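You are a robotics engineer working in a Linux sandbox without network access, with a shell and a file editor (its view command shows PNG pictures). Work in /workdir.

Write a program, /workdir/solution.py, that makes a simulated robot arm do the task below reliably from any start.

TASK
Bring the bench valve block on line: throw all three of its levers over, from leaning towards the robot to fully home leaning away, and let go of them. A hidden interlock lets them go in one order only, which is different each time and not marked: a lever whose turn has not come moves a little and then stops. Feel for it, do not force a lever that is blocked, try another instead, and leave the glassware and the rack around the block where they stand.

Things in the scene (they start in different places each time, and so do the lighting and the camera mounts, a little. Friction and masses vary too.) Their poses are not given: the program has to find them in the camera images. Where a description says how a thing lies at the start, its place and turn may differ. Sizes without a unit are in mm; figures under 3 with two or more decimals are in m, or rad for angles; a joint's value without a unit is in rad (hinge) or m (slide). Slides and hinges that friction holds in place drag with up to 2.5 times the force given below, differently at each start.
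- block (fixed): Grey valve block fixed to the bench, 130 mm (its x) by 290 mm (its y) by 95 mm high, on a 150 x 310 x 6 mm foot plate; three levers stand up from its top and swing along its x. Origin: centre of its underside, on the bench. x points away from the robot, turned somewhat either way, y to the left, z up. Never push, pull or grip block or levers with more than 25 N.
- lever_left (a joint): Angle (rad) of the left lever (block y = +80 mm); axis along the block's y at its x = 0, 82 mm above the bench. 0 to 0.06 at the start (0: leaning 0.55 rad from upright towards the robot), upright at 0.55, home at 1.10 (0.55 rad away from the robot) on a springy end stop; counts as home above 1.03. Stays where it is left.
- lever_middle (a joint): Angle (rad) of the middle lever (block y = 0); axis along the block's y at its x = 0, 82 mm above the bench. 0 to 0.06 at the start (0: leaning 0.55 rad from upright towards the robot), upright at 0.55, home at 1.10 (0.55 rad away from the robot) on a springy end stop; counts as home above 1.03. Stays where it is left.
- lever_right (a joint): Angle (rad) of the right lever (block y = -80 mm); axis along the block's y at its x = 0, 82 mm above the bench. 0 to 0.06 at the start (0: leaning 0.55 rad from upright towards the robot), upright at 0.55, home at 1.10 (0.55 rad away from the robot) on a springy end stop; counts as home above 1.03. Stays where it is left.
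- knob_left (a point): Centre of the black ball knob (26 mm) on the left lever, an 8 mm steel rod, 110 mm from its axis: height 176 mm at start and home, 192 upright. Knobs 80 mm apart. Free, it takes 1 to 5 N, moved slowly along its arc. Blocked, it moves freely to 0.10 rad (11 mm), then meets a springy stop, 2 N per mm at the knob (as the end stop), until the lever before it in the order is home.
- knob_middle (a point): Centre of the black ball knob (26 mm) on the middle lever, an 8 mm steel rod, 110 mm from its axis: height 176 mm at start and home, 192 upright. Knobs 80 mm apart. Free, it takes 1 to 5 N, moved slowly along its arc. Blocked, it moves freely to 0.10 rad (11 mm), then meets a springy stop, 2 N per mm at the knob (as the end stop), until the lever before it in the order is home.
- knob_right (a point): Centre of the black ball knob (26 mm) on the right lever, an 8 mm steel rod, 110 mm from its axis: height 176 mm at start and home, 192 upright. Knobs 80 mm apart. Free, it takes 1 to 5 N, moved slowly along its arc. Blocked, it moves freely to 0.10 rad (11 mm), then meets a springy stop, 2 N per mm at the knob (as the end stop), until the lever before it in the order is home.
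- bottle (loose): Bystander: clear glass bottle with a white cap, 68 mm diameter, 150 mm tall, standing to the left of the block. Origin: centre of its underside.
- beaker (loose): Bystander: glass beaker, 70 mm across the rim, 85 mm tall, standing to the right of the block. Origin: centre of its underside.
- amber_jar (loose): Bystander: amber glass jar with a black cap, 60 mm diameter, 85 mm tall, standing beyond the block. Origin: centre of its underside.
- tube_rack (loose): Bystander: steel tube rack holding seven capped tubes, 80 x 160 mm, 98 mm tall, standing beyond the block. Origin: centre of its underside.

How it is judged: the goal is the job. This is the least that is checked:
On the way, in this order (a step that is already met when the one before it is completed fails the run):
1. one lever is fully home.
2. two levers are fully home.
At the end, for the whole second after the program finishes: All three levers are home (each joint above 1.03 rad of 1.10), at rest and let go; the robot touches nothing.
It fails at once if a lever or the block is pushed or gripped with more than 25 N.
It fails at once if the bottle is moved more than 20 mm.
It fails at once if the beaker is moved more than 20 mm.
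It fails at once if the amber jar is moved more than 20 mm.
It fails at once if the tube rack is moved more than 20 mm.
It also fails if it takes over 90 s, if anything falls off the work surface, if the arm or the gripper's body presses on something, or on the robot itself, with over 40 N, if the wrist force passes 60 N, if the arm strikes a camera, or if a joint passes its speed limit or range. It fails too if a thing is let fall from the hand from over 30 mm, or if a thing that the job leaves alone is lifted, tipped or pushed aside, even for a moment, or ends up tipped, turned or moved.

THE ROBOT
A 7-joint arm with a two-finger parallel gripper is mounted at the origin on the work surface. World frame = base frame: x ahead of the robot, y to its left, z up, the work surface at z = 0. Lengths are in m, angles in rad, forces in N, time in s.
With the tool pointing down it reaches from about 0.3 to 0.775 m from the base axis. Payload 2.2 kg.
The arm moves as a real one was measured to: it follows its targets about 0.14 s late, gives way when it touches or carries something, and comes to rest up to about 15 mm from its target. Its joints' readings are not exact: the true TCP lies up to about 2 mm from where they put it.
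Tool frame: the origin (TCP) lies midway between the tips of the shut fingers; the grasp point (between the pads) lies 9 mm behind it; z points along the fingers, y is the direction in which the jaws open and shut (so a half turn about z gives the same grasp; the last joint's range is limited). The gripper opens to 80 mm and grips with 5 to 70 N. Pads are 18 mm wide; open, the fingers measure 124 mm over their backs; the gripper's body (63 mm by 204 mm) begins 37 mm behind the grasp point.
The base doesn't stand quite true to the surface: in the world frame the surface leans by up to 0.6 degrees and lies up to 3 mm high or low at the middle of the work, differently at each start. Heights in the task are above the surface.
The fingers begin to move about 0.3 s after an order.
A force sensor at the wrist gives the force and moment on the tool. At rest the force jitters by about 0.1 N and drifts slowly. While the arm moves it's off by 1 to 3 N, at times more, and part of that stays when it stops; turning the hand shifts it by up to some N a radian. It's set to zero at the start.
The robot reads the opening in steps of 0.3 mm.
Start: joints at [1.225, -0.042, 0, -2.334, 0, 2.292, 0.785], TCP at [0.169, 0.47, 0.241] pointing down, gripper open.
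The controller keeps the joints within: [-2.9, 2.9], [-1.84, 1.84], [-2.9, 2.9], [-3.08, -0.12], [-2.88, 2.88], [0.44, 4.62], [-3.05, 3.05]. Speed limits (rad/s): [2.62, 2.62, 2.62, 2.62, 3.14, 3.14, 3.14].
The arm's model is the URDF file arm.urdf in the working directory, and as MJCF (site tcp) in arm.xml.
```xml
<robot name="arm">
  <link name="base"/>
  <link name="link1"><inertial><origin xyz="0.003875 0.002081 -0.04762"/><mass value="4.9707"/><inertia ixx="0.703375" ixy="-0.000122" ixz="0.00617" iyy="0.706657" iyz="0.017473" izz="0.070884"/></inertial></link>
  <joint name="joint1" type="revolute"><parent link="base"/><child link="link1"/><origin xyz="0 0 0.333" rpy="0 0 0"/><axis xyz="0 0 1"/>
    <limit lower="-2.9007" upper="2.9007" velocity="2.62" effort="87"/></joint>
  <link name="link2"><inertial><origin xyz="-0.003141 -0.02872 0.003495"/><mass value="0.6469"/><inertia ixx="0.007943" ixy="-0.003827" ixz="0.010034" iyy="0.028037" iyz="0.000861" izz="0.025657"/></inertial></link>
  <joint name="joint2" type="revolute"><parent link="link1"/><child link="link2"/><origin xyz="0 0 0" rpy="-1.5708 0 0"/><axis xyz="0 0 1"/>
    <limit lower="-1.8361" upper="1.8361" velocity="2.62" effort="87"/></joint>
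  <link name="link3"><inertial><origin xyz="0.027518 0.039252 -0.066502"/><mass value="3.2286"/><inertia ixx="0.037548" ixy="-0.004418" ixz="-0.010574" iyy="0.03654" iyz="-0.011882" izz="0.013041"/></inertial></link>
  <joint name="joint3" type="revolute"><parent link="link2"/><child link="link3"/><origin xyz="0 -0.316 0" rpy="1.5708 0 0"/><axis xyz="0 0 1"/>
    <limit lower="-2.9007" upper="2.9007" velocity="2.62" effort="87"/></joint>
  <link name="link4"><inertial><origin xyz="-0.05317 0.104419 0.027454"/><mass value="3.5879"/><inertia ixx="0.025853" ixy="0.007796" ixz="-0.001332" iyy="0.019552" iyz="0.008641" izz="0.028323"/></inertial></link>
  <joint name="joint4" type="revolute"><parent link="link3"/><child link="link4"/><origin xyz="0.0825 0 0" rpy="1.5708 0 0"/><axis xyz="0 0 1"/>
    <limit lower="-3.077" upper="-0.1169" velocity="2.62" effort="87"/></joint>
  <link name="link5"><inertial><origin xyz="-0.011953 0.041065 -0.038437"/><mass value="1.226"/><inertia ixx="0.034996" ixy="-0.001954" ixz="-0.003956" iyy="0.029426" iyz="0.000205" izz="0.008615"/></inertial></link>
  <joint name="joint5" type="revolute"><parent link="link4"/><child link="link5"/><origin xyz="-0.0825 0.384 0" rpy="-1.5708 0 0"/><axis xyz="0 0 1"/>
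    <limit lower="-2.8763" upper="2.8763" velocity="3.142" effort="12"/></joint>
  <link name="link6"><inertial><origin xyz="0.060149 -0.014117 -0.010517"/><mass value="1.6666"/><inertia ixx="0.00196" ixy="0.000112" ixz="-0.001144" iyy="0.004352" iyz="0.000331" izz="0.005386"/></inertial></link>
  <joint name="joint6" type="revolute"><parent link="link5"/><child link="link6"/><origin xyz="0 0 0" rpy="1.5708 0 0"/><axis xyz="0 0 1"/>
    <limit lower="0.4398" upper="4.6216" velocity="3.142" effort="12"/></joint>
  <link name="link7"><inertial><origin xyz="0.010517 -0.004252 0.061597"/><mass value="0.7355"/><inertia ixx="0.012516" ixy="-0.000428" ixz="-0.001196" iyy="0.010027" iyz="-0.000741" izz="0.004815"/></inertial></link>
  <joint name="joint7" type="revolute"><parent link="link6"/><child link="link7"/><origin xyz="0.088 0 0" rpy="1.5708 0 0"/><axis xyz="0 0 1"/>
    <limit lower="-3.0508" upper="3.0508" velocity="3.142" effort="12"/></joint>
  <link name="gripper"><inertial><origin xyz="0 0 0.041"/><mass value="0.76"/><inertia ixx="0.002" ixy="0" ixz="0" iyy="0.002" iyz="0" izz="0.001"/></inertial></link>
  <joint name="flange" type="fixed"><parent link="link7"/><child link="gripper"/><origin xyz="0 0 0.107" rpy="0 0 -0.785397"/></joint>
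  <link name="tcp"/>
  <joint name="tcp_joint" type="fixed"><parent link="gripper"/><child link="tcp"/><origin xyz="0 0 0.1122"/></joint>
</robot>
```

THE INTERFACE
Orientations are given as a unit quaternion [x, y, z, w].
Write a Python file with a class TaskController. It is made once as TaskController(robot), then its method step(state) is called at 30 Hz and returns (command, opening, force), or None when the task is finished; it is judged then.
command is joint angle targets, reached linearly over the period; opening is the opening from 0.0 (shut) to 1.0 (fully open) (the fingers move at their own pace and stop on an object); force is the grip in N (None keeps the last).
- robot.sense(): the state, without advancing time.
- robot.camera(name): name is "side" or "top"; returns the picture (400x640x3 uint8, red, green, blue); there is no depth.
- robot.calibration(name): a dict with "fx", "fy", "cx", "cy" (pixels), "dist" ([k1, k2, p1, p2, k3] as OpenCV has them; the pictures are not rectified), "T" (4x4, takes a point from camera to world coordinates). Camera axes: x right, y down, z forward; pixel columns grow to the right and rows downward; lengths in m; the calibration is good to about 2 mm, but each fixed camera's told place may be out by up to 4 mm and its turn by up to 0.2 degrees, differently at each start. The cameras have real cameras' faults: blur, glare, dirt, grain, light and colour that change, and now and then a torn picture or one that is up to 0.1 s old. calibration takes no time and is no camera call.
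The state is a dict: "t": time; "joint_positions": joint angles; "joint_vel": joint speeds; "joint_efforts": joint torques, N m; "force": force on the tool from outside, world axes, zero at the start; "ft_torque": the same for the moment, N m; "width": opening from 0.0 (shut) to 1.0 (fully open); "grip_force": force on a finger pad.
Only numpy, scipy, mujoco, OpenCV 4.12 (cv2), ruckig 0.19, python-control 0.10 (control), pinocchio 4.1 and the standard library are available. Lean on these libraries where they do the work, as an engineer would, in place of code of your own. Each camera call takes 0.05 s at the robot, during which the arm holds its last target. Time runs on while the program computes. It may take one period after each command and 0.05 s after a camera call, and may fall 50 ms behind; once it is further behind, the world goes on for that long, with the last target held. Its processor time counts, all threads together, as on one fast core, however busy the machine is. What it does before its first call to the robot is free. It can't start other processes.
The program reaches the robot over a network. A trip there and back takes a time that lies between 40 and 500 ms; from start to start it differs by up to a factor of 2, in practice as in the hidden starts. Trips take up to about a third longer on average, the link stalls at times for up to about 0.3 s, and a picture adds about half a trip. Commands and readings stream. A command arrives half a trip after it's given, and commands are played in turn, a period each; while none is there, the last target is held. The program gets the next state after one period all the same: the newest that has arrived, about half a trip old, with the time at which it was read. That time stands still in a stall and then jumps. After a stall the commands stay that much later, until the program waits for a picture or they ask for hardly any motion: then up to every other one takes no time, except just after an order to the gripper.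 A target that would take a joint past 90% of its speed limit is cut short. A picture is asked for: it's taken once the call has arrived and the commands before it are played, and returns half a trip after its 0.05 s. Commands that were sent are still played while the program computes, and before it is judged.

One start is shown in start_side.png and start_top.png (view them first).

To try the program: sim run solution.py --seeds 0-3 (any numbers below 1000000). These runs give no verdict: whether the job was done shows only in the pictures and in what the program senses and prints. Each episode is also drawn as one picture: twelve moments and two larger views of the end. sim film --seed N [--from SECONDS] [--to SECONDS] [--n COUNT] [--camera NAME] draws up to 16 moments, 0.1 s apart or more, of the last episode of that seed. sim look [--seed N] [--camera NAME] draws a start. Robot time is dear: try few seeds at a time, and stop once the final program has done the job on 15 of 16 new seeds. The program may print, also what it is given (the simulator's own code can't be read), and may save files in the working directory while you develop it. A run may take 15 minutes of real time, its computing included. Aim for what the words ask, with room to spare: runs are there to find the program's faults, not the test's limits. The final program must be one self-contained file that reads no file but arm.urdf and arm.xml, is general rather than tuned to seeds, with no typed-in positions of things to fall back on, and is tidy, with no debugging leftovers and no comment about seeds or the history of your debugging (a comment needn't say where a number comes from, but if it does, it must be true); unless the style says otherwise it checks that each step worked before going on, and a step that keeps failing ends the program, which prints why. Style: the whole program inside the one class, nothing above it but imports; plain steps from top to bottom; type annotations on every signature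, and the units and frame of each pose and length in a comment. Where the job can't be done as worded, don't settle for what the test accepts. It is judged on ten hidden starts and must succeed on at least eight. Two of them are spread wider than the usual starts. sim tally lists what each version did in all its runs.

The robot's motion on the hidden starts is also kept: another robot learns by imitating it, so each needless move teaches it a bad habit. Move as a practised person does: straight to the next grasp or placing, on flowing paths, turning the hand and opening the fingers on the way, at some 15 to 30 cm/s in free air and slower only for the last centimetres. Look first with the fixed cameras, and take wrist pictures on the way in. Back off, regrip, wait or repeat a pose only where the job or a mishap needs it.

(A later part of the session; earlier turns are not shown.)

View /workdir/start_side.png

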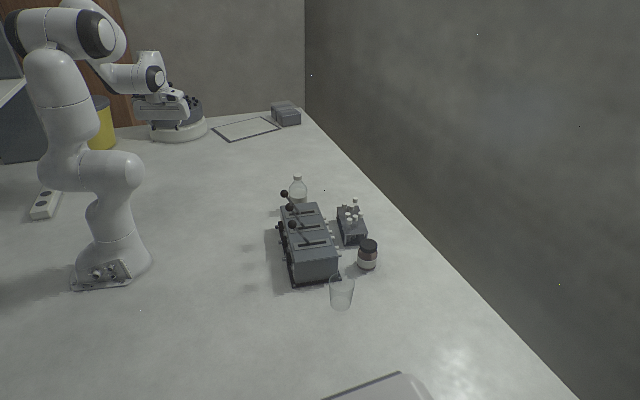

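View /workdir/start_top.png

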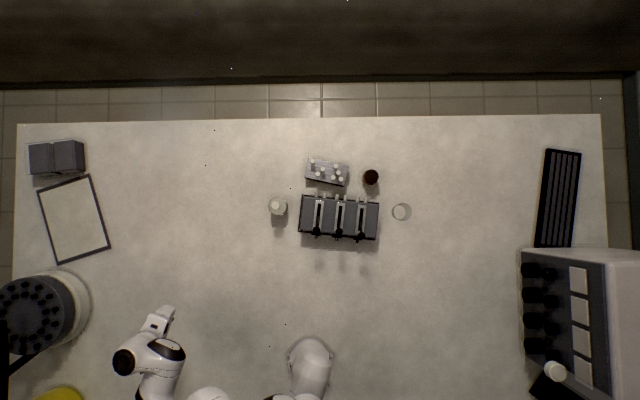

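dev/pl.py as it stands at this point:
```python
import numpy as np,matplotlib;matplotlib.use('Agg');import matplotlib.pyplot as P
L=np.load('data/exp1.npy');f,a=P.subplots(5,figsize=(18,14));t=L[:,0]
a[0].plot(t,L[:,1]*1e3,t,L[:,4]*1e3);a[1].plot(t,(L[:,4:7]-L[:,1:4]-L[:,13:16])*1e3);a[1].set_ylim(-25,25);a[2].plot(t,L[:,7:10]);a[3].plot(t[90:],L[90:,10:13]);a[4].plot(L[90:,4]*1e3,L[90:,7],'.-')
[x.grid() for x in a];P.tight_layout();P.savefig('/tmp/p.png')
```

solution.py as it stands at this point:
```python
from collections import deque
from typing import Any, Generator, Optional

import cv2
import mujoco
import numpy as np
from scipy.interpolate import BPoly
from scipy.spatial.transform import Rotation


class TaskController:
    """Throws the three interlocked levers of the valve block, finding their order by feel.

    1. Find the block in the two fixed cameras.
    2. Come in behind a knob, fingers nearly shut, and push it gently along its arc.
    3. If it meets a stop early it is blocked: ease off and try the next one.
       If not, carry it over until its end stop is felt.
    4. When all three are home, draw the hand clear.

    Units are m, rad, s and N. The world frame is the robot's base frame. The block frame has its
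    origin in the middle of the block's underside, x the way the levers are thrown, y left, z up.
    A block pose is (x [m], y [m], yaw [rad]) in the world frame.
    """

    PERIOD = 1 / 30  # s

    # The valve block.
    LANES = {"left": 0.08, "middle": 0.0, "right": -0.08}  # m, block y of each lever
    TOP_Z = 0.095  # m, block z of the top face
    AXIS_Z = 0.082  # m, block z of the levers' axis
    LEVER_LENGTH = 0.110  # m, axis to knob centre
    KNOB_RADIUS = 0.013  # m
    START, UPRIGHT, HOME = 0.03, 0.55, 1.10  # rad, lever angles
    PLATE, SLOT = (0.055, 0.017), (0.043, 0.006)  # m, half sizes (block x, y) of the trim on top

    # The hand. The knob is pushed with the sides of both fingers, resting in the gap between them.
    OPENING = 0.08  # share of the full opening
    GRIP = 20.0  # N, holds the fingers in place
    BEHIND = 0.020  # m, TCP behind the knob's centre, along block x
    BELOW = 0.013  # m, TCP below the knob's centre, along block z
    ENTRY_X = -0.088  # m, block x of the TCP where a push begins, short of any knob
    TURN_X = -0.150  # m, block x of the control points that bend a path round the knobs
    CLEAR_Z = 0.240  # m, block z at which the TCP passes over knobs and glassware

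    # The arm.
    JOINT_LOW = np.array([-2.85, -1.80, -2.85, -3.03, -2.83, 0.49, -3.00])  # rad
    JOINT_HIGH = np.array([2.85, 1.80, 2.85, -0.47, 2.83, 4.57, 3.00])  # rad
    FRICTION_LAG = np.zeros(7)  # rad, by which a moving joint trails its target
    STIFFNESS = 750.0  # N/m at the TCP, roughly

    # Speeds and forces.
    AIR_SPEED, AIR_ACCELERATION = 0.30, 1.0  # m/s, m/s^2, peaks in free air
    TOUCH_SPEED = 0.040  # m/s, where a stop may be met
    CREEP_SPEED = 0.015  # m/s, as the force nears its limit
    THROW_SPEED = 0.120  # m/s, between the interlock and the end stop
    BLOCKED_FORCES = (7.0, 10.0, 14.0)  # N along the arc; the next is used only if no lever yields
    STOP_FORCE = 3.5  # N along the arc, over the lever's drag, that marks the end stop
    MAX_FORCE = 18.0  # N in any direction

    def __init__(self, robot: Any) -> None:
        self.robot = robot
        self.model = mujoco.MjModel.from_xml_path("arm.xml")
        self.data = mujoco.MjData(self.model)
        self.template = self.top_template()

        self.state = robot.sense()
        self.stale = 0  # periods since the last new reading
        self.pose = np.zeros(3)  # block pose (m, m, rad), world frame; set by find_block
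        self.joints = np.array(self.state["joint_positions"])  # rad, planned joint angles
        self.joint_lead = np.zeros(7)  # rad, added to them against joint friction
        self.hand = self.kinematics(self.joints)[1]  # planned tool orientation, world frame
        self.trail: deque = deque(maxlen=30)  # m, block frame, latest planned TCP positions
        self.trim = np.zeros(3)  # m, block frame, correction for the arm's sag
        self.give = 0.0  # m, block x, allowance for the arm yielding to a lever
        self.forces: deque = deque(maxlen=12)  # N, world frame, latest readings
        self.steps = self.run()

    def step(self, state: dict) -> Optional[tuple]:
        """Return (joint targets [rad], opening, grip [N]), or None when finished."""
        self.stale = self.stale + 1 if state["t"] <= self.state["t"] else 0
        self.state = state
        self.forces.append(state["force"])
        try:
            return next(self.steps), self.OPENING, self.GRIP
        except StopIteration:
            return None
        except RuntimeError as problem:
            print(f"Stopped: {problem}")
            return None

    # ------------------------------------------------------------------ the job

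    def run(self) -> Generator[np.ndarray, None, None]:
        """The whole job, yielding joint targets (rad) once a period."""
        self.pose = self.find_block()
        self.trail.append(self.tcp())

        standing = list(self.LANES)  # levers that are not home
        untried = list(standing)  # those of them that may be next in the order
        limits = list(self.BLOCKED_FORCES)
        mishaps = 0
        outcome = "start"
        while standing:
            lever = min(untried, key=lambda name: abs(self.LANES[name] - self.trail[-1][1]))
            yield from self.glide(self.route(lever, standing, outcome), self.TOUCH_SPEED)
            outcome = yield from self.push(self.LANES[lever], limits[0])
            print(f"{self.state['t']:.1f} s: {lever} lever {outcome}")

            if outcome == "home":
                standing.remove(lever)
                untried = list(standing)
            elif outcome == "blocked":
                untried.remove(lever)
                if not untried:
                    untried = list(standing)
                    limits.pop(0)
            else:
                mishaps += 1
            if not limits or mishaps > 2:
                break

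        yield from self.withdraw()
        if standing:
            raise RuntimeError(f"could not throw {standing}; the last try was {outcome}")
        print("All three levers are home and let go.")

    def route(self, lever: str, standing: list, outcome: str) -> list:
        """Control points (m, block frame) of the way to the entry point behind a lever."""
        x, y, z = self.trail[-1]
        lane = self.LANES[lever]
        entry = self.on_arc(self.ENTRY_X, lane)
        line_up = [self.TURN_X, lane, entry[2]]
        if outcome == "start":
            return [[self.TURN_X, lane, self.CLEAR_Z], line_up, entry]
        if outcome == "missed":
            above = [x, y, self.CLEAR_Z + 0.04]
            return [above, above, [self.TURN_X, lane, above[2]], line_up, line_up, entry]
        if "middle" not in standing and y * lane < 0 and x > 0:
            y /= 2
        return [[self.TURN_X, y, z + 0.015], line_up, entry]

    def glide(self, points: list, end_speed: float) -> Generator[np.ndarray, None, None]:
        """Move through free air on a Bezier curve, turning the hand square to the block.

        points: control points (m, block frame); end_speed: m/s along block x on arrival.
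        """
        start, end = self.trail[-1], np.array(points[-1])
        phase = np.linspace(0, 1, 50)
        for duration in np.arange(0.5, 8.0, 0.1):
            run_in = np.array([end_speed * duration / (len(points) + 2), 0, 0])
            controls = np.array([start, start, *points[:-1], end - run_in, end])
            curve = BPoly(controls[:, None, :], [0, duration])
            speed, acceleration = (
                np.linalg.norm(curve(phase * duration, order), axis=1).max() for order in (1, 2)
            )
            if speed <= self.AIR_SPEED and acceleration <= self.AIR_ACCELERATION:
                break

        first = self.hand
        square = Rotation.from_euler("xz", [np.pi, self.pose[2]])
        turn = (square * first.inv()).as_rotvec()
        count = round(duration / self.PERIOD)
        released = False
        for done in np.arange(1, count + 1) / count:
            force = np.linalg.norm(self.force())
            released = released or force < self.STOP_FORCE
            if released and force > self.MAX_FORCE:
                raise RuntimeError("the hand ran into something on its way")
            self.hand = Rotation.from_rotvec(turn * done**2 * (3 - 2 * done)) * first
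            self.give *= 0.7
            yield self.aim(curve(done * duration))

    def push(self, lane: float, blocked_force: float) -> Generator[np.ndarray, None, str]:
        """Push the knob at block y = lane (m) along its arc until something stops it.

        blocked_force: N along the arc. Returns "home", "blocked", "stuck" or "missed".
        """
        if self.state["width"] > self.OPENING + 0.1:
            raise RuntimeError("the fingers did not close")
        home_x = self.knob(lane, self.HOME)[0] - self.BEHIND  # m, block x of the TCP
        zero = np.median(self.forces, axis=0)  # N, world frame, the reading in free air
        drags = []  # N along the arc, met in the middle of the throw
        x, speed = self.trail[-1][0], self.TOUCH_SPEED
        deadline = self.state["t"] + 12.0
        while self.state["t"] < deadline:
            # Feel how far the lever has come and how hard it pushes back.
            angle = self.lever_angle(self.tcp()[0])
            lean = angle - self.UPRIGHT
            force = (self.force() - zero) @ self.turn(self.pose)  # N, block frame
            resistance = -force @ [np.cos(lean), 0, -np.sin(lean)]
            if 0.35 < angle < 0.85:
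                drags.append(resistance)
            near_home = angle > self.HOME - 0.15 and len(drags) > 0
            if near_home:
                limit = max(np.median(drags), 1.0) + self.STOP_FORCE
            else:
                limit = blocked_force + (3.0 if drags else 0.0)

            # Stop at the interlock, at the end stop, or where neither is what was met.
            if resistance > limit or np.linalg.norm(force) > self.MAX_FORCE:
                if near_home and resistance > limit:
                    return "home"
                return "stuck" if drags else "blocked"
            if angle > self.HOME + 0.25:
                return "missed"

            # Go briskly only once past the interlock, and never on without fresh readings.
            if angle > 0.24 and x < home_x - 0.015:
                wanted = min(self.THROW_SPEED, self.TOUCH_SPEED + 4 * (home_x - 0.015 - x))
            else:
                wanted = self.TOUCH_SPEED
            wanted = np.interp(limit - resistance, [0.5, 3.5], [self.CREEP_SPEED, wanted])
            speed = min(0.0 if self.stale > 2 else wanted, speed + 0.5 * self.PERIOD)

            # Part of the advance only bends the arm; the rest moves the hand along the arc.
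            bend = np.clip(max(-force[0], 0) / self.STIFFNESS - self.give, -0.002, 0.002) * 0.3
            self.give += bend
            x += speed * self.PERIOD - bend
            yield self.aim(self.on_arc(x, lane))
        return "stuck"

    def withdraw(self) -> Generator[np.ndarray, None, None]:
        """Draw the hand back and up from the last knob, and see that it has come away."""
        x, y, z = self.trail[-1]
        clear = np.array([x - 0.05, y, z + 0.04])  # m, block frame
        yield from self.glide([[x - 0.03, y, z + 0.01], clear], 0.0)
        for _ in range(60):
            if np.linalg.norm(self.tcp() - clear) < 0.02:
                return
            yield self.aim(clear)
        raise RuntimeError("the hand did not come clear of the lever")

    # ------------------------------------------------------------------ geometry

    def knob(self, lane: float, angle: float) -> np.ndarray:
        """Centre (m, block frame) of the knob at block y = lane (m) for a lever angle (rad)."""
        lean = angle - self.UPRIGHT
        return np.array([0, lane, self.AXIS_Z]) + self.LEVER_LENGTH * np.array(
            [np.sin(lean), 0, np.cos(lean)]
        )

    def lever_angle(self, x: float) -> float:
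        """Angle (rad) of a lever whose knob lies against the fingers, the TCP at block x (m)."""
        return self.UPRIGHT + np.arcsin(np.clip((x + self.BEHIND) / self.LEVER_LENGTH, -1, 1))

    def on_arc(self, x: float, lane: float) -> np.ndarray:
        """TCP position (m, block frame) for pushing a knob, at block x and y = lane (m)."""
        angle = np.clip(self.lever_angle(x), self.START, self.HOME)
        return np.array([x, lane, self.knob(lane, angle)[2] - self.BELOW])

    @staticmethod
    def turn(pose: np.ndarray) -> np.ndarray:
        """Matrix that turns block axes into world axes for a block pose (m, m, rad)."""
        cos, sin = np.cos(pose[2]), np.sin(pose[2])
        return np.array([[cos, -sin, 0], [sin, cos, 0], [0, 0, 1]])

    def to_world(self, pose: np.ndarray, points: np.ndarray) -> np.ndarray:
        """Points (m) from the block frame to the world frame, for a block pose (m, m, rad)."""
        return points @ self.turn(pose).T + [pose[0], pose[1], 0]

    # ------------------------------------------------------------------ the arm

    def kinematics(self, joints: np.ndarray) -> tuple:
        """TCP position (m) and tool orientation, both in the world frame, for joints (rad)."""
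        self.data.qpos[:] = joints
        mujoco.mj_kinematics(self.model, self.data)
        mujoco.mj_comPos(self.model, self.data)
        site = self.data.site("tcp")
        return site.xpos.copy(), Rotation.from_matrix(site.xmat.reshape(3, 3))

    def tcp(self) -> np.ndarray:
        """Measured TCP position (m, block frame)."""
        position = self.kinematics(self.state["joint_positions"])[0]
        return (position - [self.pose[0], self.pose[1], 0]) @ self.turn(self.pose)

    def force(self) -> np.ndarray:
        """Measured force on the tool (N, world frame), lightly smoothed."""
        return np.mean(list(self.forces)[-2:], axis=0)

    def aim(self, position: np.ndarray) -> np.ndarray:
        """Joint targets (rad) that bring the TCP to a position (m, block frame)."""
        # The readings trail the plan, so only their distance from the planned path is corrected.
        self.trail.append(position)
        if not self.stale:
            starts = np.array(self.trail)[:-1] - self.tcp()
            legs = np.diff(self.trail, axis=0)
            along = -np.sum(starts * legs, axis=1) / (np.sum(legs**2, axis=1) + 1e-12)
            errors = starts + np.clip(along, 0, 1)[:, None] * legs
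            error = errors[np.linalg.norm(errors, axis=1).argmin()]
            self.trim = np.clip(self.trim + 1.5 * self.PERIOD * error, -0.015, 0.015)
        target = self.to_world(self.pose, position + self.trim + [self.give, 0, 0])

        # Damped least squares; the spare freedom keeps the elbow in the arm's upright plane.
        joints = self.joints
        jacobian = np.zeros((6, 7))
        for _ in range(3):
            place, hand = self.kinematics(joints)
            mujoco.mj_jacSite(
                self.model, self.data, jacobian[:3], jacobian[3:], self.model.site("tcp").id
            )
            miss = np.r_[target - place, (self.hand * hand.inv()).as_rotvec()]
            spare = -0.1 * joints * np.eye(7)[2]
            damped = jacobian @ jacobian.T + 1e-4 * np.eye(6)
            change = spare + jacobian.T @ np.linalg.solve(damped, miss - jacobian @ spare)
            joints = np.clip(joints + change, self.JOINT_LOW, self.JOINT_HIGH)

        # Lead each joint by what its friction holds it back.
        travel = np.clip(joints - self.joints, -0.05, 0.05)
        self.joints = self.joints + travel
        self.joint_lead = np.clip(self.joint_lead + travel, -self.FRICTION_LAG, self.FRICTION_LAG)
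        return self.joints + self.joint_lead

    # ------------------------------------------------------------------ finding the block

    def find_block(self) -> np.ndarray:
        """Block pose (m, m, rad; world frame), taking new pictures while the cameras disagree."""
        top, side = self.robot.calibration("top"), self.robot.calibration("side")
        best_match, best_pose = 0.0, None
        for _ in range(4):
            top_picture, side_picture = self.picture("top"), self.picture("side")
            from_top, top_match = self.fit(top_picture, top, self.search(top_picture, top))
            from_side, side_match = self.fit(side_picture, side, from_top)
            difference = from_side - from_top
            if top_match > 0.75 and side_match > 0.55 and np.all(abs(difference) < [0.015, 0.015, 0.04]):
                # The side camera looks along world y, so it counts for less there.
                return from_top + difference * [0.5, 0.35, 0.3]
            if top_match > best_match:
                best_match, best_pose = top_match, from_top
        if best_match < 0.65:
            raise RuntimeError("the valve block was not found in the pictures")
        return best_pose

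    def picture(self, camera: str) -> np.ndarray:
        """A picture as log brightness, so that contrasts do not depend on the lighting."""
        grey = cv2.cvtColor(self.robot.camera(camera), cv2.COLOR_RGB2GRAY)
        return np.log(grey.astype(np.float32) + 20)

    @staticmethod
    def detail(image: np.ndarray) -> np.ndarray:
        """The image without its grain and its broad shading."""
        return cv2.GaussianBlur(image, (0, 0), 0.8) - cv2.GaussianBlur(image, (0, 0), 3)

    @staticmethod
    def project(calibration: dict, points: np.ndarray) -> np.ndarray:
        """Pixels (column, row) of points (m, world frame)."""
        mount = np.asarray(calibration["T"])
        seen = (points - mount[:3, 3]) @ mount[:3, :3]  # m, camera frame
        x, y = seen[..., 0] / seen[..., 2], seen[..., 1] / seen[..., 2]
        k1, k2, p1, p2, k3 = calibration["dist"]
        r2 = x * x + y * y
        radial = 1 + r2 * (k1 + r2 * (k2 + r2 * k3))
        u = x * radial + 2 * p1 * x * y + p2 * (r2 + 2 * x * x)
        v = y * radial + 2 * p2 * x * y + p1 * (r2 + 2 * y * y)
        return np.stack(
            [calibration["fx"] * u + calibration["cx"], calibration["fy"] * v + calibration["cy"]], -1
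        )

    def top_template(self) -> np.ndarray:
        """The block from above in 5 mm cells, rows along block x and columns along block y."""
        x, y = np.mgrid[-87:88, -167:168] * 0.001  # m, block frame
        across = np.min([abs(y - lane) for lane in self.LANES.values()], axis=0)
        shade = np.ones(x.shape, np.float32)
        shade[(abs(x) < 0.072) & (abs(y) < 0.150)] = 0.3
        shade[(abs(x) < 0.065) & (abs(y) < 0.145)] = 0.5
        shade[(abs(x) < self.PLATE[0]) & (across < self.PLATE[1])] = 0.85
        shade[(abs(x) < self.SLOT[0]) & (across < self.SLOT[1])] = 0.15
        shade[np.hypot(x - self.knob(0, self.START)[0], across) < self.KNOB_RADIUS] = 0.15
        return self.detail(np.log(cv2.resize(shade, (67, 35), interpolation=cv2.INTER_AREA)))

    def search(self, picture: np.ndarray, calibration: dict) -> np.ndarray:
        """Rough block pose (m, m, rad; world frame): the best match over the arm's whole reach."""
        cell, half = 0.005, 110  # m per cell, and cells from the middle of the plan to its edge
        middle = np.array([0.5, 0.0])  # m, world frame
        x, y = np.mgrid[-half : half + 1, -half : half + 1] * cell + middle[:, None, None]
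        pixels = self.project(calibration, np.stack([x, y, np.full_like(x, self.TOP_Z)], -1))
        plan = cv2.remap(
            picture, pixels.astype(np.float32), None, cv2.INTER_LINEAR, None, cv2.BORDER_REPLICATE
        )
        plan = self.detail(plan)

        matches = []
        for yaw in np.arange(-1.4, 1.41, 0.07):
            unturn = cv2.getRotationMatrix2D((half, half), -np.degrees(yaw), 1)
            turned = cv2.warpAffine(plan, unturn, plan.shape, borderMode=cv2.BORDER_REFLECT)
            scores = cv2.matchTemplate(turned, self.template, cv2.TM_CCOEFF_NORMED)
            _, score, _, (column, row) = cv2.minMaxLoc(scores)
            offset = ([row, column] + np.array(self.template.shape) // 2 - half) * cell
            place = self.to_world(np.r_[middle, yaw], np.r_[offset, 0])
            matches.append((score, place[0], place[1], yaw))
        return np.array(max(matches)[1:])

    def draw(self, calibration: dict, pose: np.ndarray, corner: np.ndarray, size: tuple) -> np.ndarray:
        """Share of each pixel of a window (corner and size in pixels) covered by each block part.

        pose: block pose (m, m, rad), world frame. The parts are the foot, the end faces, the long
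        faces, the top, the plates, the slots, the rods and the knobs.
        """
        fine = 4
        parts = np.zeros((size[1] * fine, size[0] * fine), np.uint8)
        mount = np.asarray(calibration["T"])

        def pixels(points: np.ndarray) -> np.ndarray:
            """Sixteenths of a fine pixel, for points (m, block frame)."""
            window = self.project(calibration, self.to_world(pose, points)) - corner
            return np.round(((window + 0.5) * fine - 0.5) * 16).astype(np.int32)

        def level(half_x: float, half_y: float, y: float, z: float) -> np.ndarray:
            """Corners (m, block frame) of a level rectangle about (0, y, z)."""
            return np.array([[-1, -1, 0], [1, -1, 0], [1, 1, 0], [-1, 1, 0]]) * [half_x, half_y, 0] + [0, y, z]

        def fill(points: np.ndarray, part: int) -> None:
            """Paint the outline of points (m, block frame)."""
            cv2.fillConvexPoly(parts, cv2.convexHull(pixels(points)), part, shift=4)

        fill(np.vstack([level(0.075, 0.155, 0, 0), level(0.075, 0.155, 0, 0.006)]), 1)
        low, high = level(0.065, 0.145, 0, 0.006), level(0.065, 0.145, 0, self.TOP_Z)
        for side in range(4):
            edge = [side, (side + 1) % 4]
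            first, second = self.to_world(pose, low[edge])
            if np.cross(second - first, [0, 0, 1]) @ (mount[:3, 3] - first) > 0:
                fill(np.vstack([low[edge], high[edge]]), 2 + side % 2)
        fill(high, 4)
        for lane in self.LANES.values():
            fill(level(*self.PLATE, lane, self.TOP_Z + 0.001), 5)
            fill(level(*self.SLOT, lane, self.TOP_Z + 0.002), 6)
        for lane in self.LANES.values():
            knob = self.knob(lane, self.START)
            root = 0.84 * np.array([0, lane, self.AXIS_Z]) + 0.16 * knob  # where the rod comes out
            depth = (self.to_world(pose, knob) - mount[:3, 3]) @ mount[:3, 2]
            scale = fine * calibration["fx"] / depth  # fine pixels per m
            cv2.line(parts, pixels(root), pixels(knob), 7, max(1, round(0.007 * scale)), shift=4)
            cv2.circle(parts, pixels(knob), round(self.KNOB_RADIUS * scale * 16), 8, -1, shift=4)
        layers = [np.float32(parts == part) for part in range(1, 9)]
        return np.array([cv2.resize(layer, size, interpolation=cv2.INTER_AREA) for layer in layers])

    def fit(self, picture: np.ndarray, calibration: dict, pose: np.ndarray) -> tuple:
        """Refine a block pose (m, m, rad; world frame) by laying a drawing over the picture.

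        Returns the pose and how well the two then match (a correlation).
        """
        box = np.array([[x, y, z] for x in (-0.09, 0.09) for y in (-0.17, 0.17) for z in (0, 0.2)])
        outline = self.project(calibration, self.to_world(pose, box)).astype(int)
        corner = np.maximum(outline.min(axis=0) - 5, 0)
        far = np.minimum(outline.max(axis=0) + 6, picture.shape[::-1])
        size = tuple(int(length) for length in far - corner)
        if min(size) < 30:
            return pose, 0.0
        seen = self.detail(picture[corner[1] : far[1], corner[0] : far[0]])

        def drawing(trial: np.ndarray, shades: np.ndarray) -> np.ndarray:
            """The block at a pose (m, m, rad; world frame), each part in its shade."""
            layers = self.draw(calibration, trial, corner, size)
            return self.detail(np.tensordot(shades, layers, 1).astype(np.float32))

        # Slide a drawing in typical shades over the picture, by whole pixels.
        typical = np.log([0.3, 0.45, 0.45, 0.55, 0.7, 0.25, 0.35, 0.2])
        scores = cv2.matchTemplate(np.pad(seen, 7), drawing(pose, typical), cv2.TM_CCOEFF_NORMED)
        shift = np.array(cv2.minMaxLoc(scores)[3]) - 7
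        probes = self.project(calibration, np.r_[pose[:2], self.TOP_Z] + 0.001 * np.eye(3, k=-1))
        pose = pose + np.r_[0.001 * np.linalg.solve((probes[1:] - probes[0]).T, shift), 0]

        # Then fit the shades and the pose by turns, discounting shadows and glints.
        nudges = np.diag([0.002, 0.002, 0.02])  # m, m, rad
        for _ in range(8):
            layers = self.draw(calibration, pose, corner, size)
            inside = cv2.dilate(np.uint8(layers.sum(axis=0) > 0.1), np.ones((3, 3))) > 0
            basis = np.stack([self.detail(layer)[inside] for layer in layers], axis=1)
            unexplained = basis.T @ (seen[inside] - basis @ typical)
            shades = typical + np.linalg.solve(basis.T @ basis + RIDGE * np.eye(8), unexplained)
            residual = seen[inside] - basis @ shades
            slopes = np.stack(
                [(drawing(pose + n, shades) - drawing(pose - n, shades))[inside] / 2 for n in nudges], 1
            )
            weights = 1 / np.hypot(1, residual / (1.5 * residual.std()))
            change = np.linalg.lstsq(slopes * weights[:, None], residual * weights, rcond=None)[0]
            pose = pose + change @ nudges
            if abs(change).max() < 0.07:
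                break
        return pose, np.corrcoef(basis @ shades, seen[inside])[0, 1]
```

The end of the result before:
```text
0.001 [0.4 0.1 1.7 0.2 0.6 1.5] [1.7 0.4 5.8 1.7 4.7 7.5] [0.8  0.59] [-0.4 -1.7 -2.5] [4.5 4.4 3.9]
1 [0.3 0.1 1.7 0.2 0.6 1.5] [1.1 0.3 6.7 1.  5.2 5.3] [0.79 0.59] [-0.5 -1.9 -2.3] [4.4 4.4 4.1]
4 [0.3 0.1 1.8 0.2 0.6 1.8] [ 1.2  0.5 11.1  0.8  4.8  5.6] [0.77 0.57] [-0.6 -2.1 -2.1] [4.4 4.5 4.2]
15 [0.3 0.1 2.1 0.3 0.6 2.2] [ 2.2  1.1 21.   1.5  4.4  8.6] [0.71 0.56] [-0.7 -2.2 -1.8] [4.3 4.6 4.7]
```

```bash
cd /workdir; sed -i 's/RIDGE \* np.eye(8)/np.eye(8)/' solution.py
cat > dev/wrap.txt <<'E'

import os,pickle
Base=TaskController
class TaskController(Base):
    OFFSET=np.array(__OFF__)
    def find_block(s):
        p=Base.find_block(s);print('pose',p.round(3));return p+np.r_[(s.turn(p)@s.OFFSET)[:2],0]
    def step(s,st):
        if not hasattr(s,'log'):s.log=[]
        o=Base.step(s,st)
        if o is None:
            pickle.dump(dict(L=np.array(s.log),pose=s.pose),open('/workdir/data/__TAG___%.3f_%.3f.pkl'%tuple(s.pose[:2]),'wb'))
        else: s.log.append(np.r_[st['t'],s.trail[-1],s.tcp(),st['force']@s.turn(s.pose),s.trim,s.give,o[0],st['joint_positions'],s.joints])
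        return o
E
cat > dev/go.sh <<'E'
(cat solution.py; sed "s/__TAG__/$1/;s/__OFF__/${3:-[0,0,0]}/" dev/wrap.txt) > dev/logged.py
sim run dev/logged.py --seeds $2
E
cat > dev/pl.py <<'E'
import sys,glob,pickle,numpy as np,matplotlib;matplotlib.use('Agg');import matplotlib.pyplot as P
fs=sorted(glob.glob('data/%s_*.pkl'%sys.argv[1]))[:4];f,A=P.subplots(5,len(fs),figsize=(20,15),squeeze=False)
for a,fn in zip(A.T,fs):
    d=pickle.load(open(fn,'rb'));L=d['L'];t=L[:,0];a[0].set_title(str(d['pose'].round(2)))
    a[0].plot(t,L[:,1]*1e3,t,L[:,4]*1e3,t,L[:,10:14]*1e3);a[0].set_ylim(-150,60)
    a[1].plot(t,L[:,7:10]);k=L[:,2]<.13
    a[2].plot(L[k,1]*1e3,L[k,2]*1e3,L[k,4]*1e3,L[k,5]*1e3);a[2].set_xlim(-150,60)
    a[3].plot(L[k,1]*1e3,L[k,3]*1e3,L[k,4]*1e3,L[k,6]*1e3);a[3].set_xlim(-150,60)
    le=np.arcsin(np.clip((L[:,4]+.02)/.11,-1,1));a[4].plot(L[k,4]*1e3,(-L[:,7]*np.cos(le)+L[:,9]*np.sin(le))[k],'.-');a[4].set_xlim(-100,55)
    [x.grid() for x in a]
P.tight_layout();P.savefig('/tmp/p.png')
E
bash dev/go.sh a 0-2; python dev/pl.py a
```

View /tmp/p.png

```text
seed 0: ran (22.22 s, 0.13 s of it while the program computed)
  peaks (forces smoothed over 0.04 s; joint_speed as a share of its limit): {'wrist_N': 11.84, 'joint_speed': 0.32}
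  printed:
    pose [ 0.544 -0.034 -0.411]
    5.0 s: left lever blocked
    9.4 s: middle lever home
    14.6 s: left lever home
    19.8 s: right lever home
    All three levers are home and let go.
seed 1: ran (21.46 s, 0.13 s of it while the program computed)
  peaks (forces smoothed over 0.04 s; joint_speed as a share of its limit): {'wrist_N': 14.55, 'joint_speed': 0.33}
  printed:
    pose [0.601 0.195 0.457]
    5.9 s: left lever home
    9.4 s: middle lever blocked
    14.0 s: right lever home
    19.1 s: middle lever home
    All three levers are home and let go.
seed 2: ran (24.98 s, 0.07 s of it while the program computed)
  peaks (forces smoothed over 0.04 s; joint_speed as a share of its limit): {'wrist_N': 13.07, 'joint_speed': 0.27}
  printed:
    pose [ 0.54   0.024 -0.007]
    4.7 s: left lever blocked
    8.9 s: middle lever home
    12.4 s: left lever blocked
    17.0 s: right lever home
    22.4 s: left lever home
    All three levers are home and let go.
seed 0 drawn, picture: /workdir/pics/film_28_0.png
seed 1 drawn, picture: /workdir/pics/film_28_1.png
seed 2 drawn, picture: /workdir/pics/film_28_2.png
3 run
```

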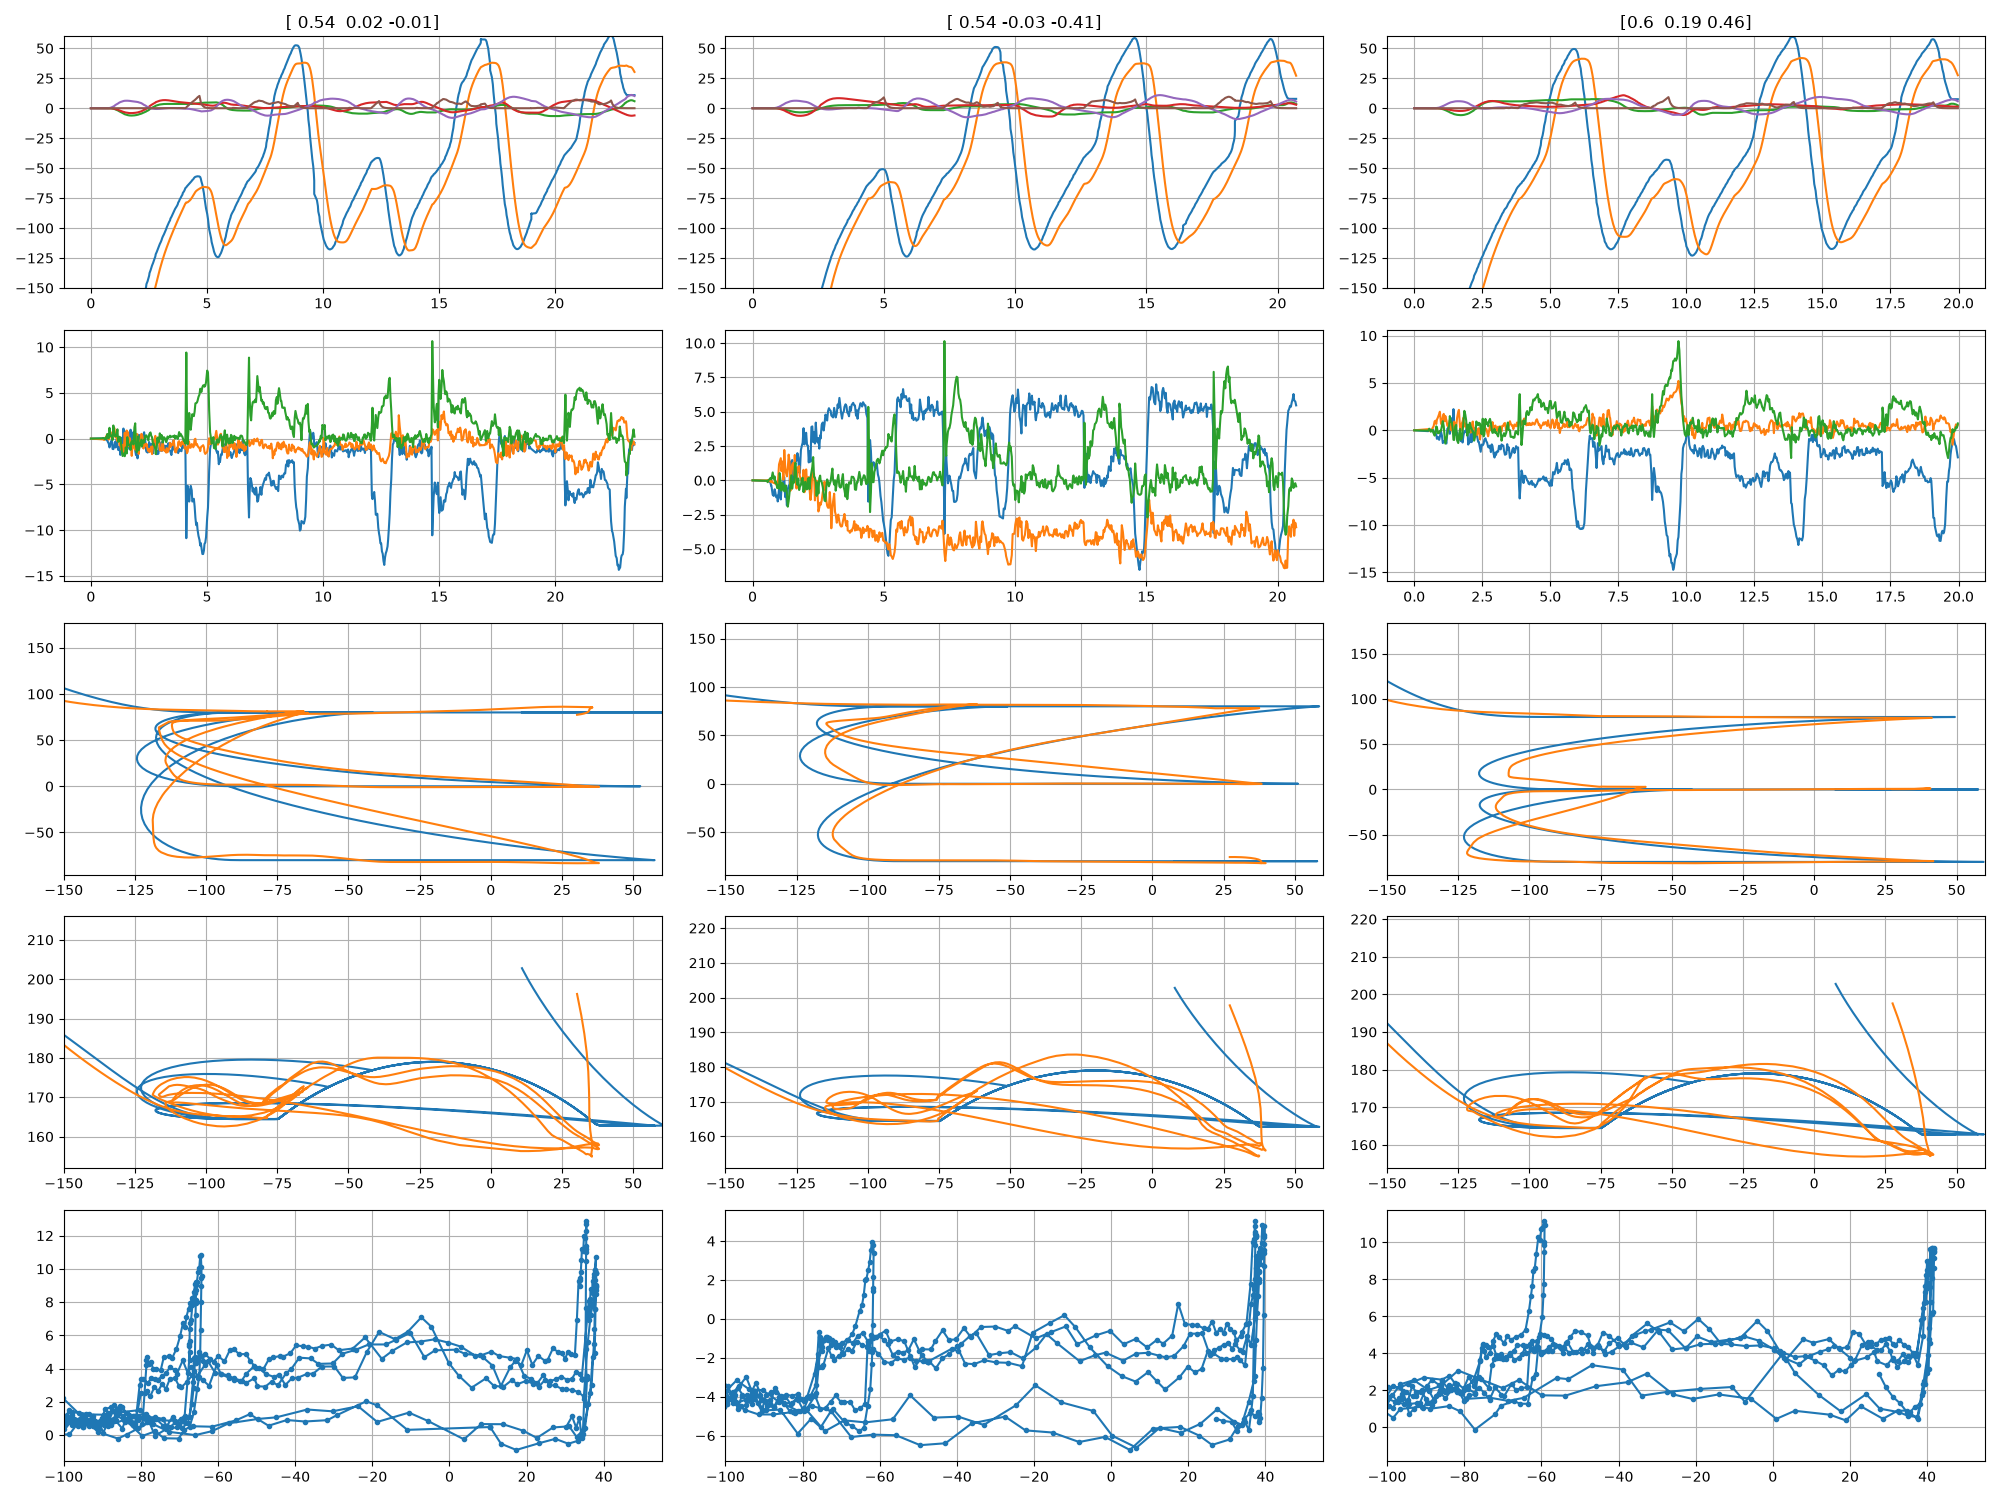

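```bash
cd /workdir; cat > dev/fr.py <<'E'
import glob,pickle,numpy as np
np.set_printoptions(precision=4,suppress=True,linewidth=150)
for fn in sorted(glob.glob('data/a_*.pkl')):
    L=pickle.load(open(fn,'rb'))['L'];t=L[:,0];c=L[:,14:21];q=L[:,21:28];n=np.arange(len(t))
    dt=np.diff(t);print('stalls',[(round(t[i],1),round(dt[i],2)) for i in np.where(dt>.09)[0]],'repeats',(dt<=0).sum(), 'drift',(t-n/30)[[5,100,200,300,400,500,-1]])
    from scipy.ndimage import uniform_filter1d as U
    v=U(np.gradient(q,axis=0)*30,5,axis=0);free=(L[:,13]<.0006)&(n>15)
    for seg in (n<130,n>130):
      best=None
      for D in np.arange(2,16,.5):
        out=[];r=0
        for j in range(7):
            e=np.interp(n-D,n,c[:,j])-q[:,j];m=free&seg&(abs(v[:,j])>.01)
            A=np.c_[np.sign(v[m,j]),np.ones(m.sum())] if seg[-1] else np.sign(v[m,j])[:,None]
            if m.sum()<5: out.append(0);continue
            s=np.linalg.lstsq(A,e[m],rcond=None)[0];out.append(s[0]);r+=np.mean((A@s-e[m])**2)*(j<6)
        if best is None or r<best[0]:best=(r,D,np.array(out))
      print(best[0]**.5,best[1:])
import matplotlib;matplotlib.use('Agg');import matplotlib.pyplot as P
f,a=P.subplots(7,figsize=(18,14))
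for j in range(7):
    a[j].plot(n,(np.interp(n-best[1],n,c[:,j])-q[:,j])*1e3,n,v[:,j]*50);a[j].grid();a[j].set_ylim(-30,30)
P.tight_layout();P.savefig('/tmp/p.png')
E
python dev/fr.py
```

View /tmp/p.png

```text
stalls [(np.float64(0.0), np.float64(0.49)), (np.float64(9.6), np.float64(0.12)), (np.float64(16.8), np.float64(0.18)), (np.float64(19.0), np.float64(0.19))] repeats 12 drift [0.475  0.4667 0.4583 0.475  0.4667 0.4666 0.475 ]
0.02499521637445501 (np.float64(8.5), array([0.0053, 0.0278, 0.0097, 0.0251, 0.0166, 0.0119, 0.0091]))
0.03632377223397074 (np.float64(10.5), array([0.0072, 0.0297, 0.0062, 0.0261, 0.    , 0.0099, 0.0126]))
stalls [(np.float64(0.0), np.float64(0.54)), (np.float64(9.4), np.float64(0.09)), (np.float64(16.4), np.float64(0.11)), (np.float64(18.4), np.float64(0.13))] repeats 5 drift [0.5083 0.5    0.5083 0.5083 0.5084 0.5    0.5083]
0.024170142744141827 (np.float64(8.5), array([0.01  , 0.0276, 0.0113, 0.0273, 0.0174, 0.012 , 0.0163]))
0.02946244360648449 (np.float64(10.5), array([0.0019, 0.0228, 0.0052, 0.0177, 0.    , 0.0099, 0.0094]))
stalls [(np.float64(0.0), np.float64(0.52))] repeats 1 drift [0.4833 0.4834 0.4833 0.4833 0.475  0.475  0.475 ]
0.021044229503281824 (np.float64(8.0), array([0.0161, 0.0302, 0.0132, 0.0318, 0.    , 0.0146, 0.0172]))
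0.03312604861608426 (np.float64(11.5), array([0.0039, 0.0117, 0.0033, 0.0079, 0.    , 0.0104, 0.0117]))
```

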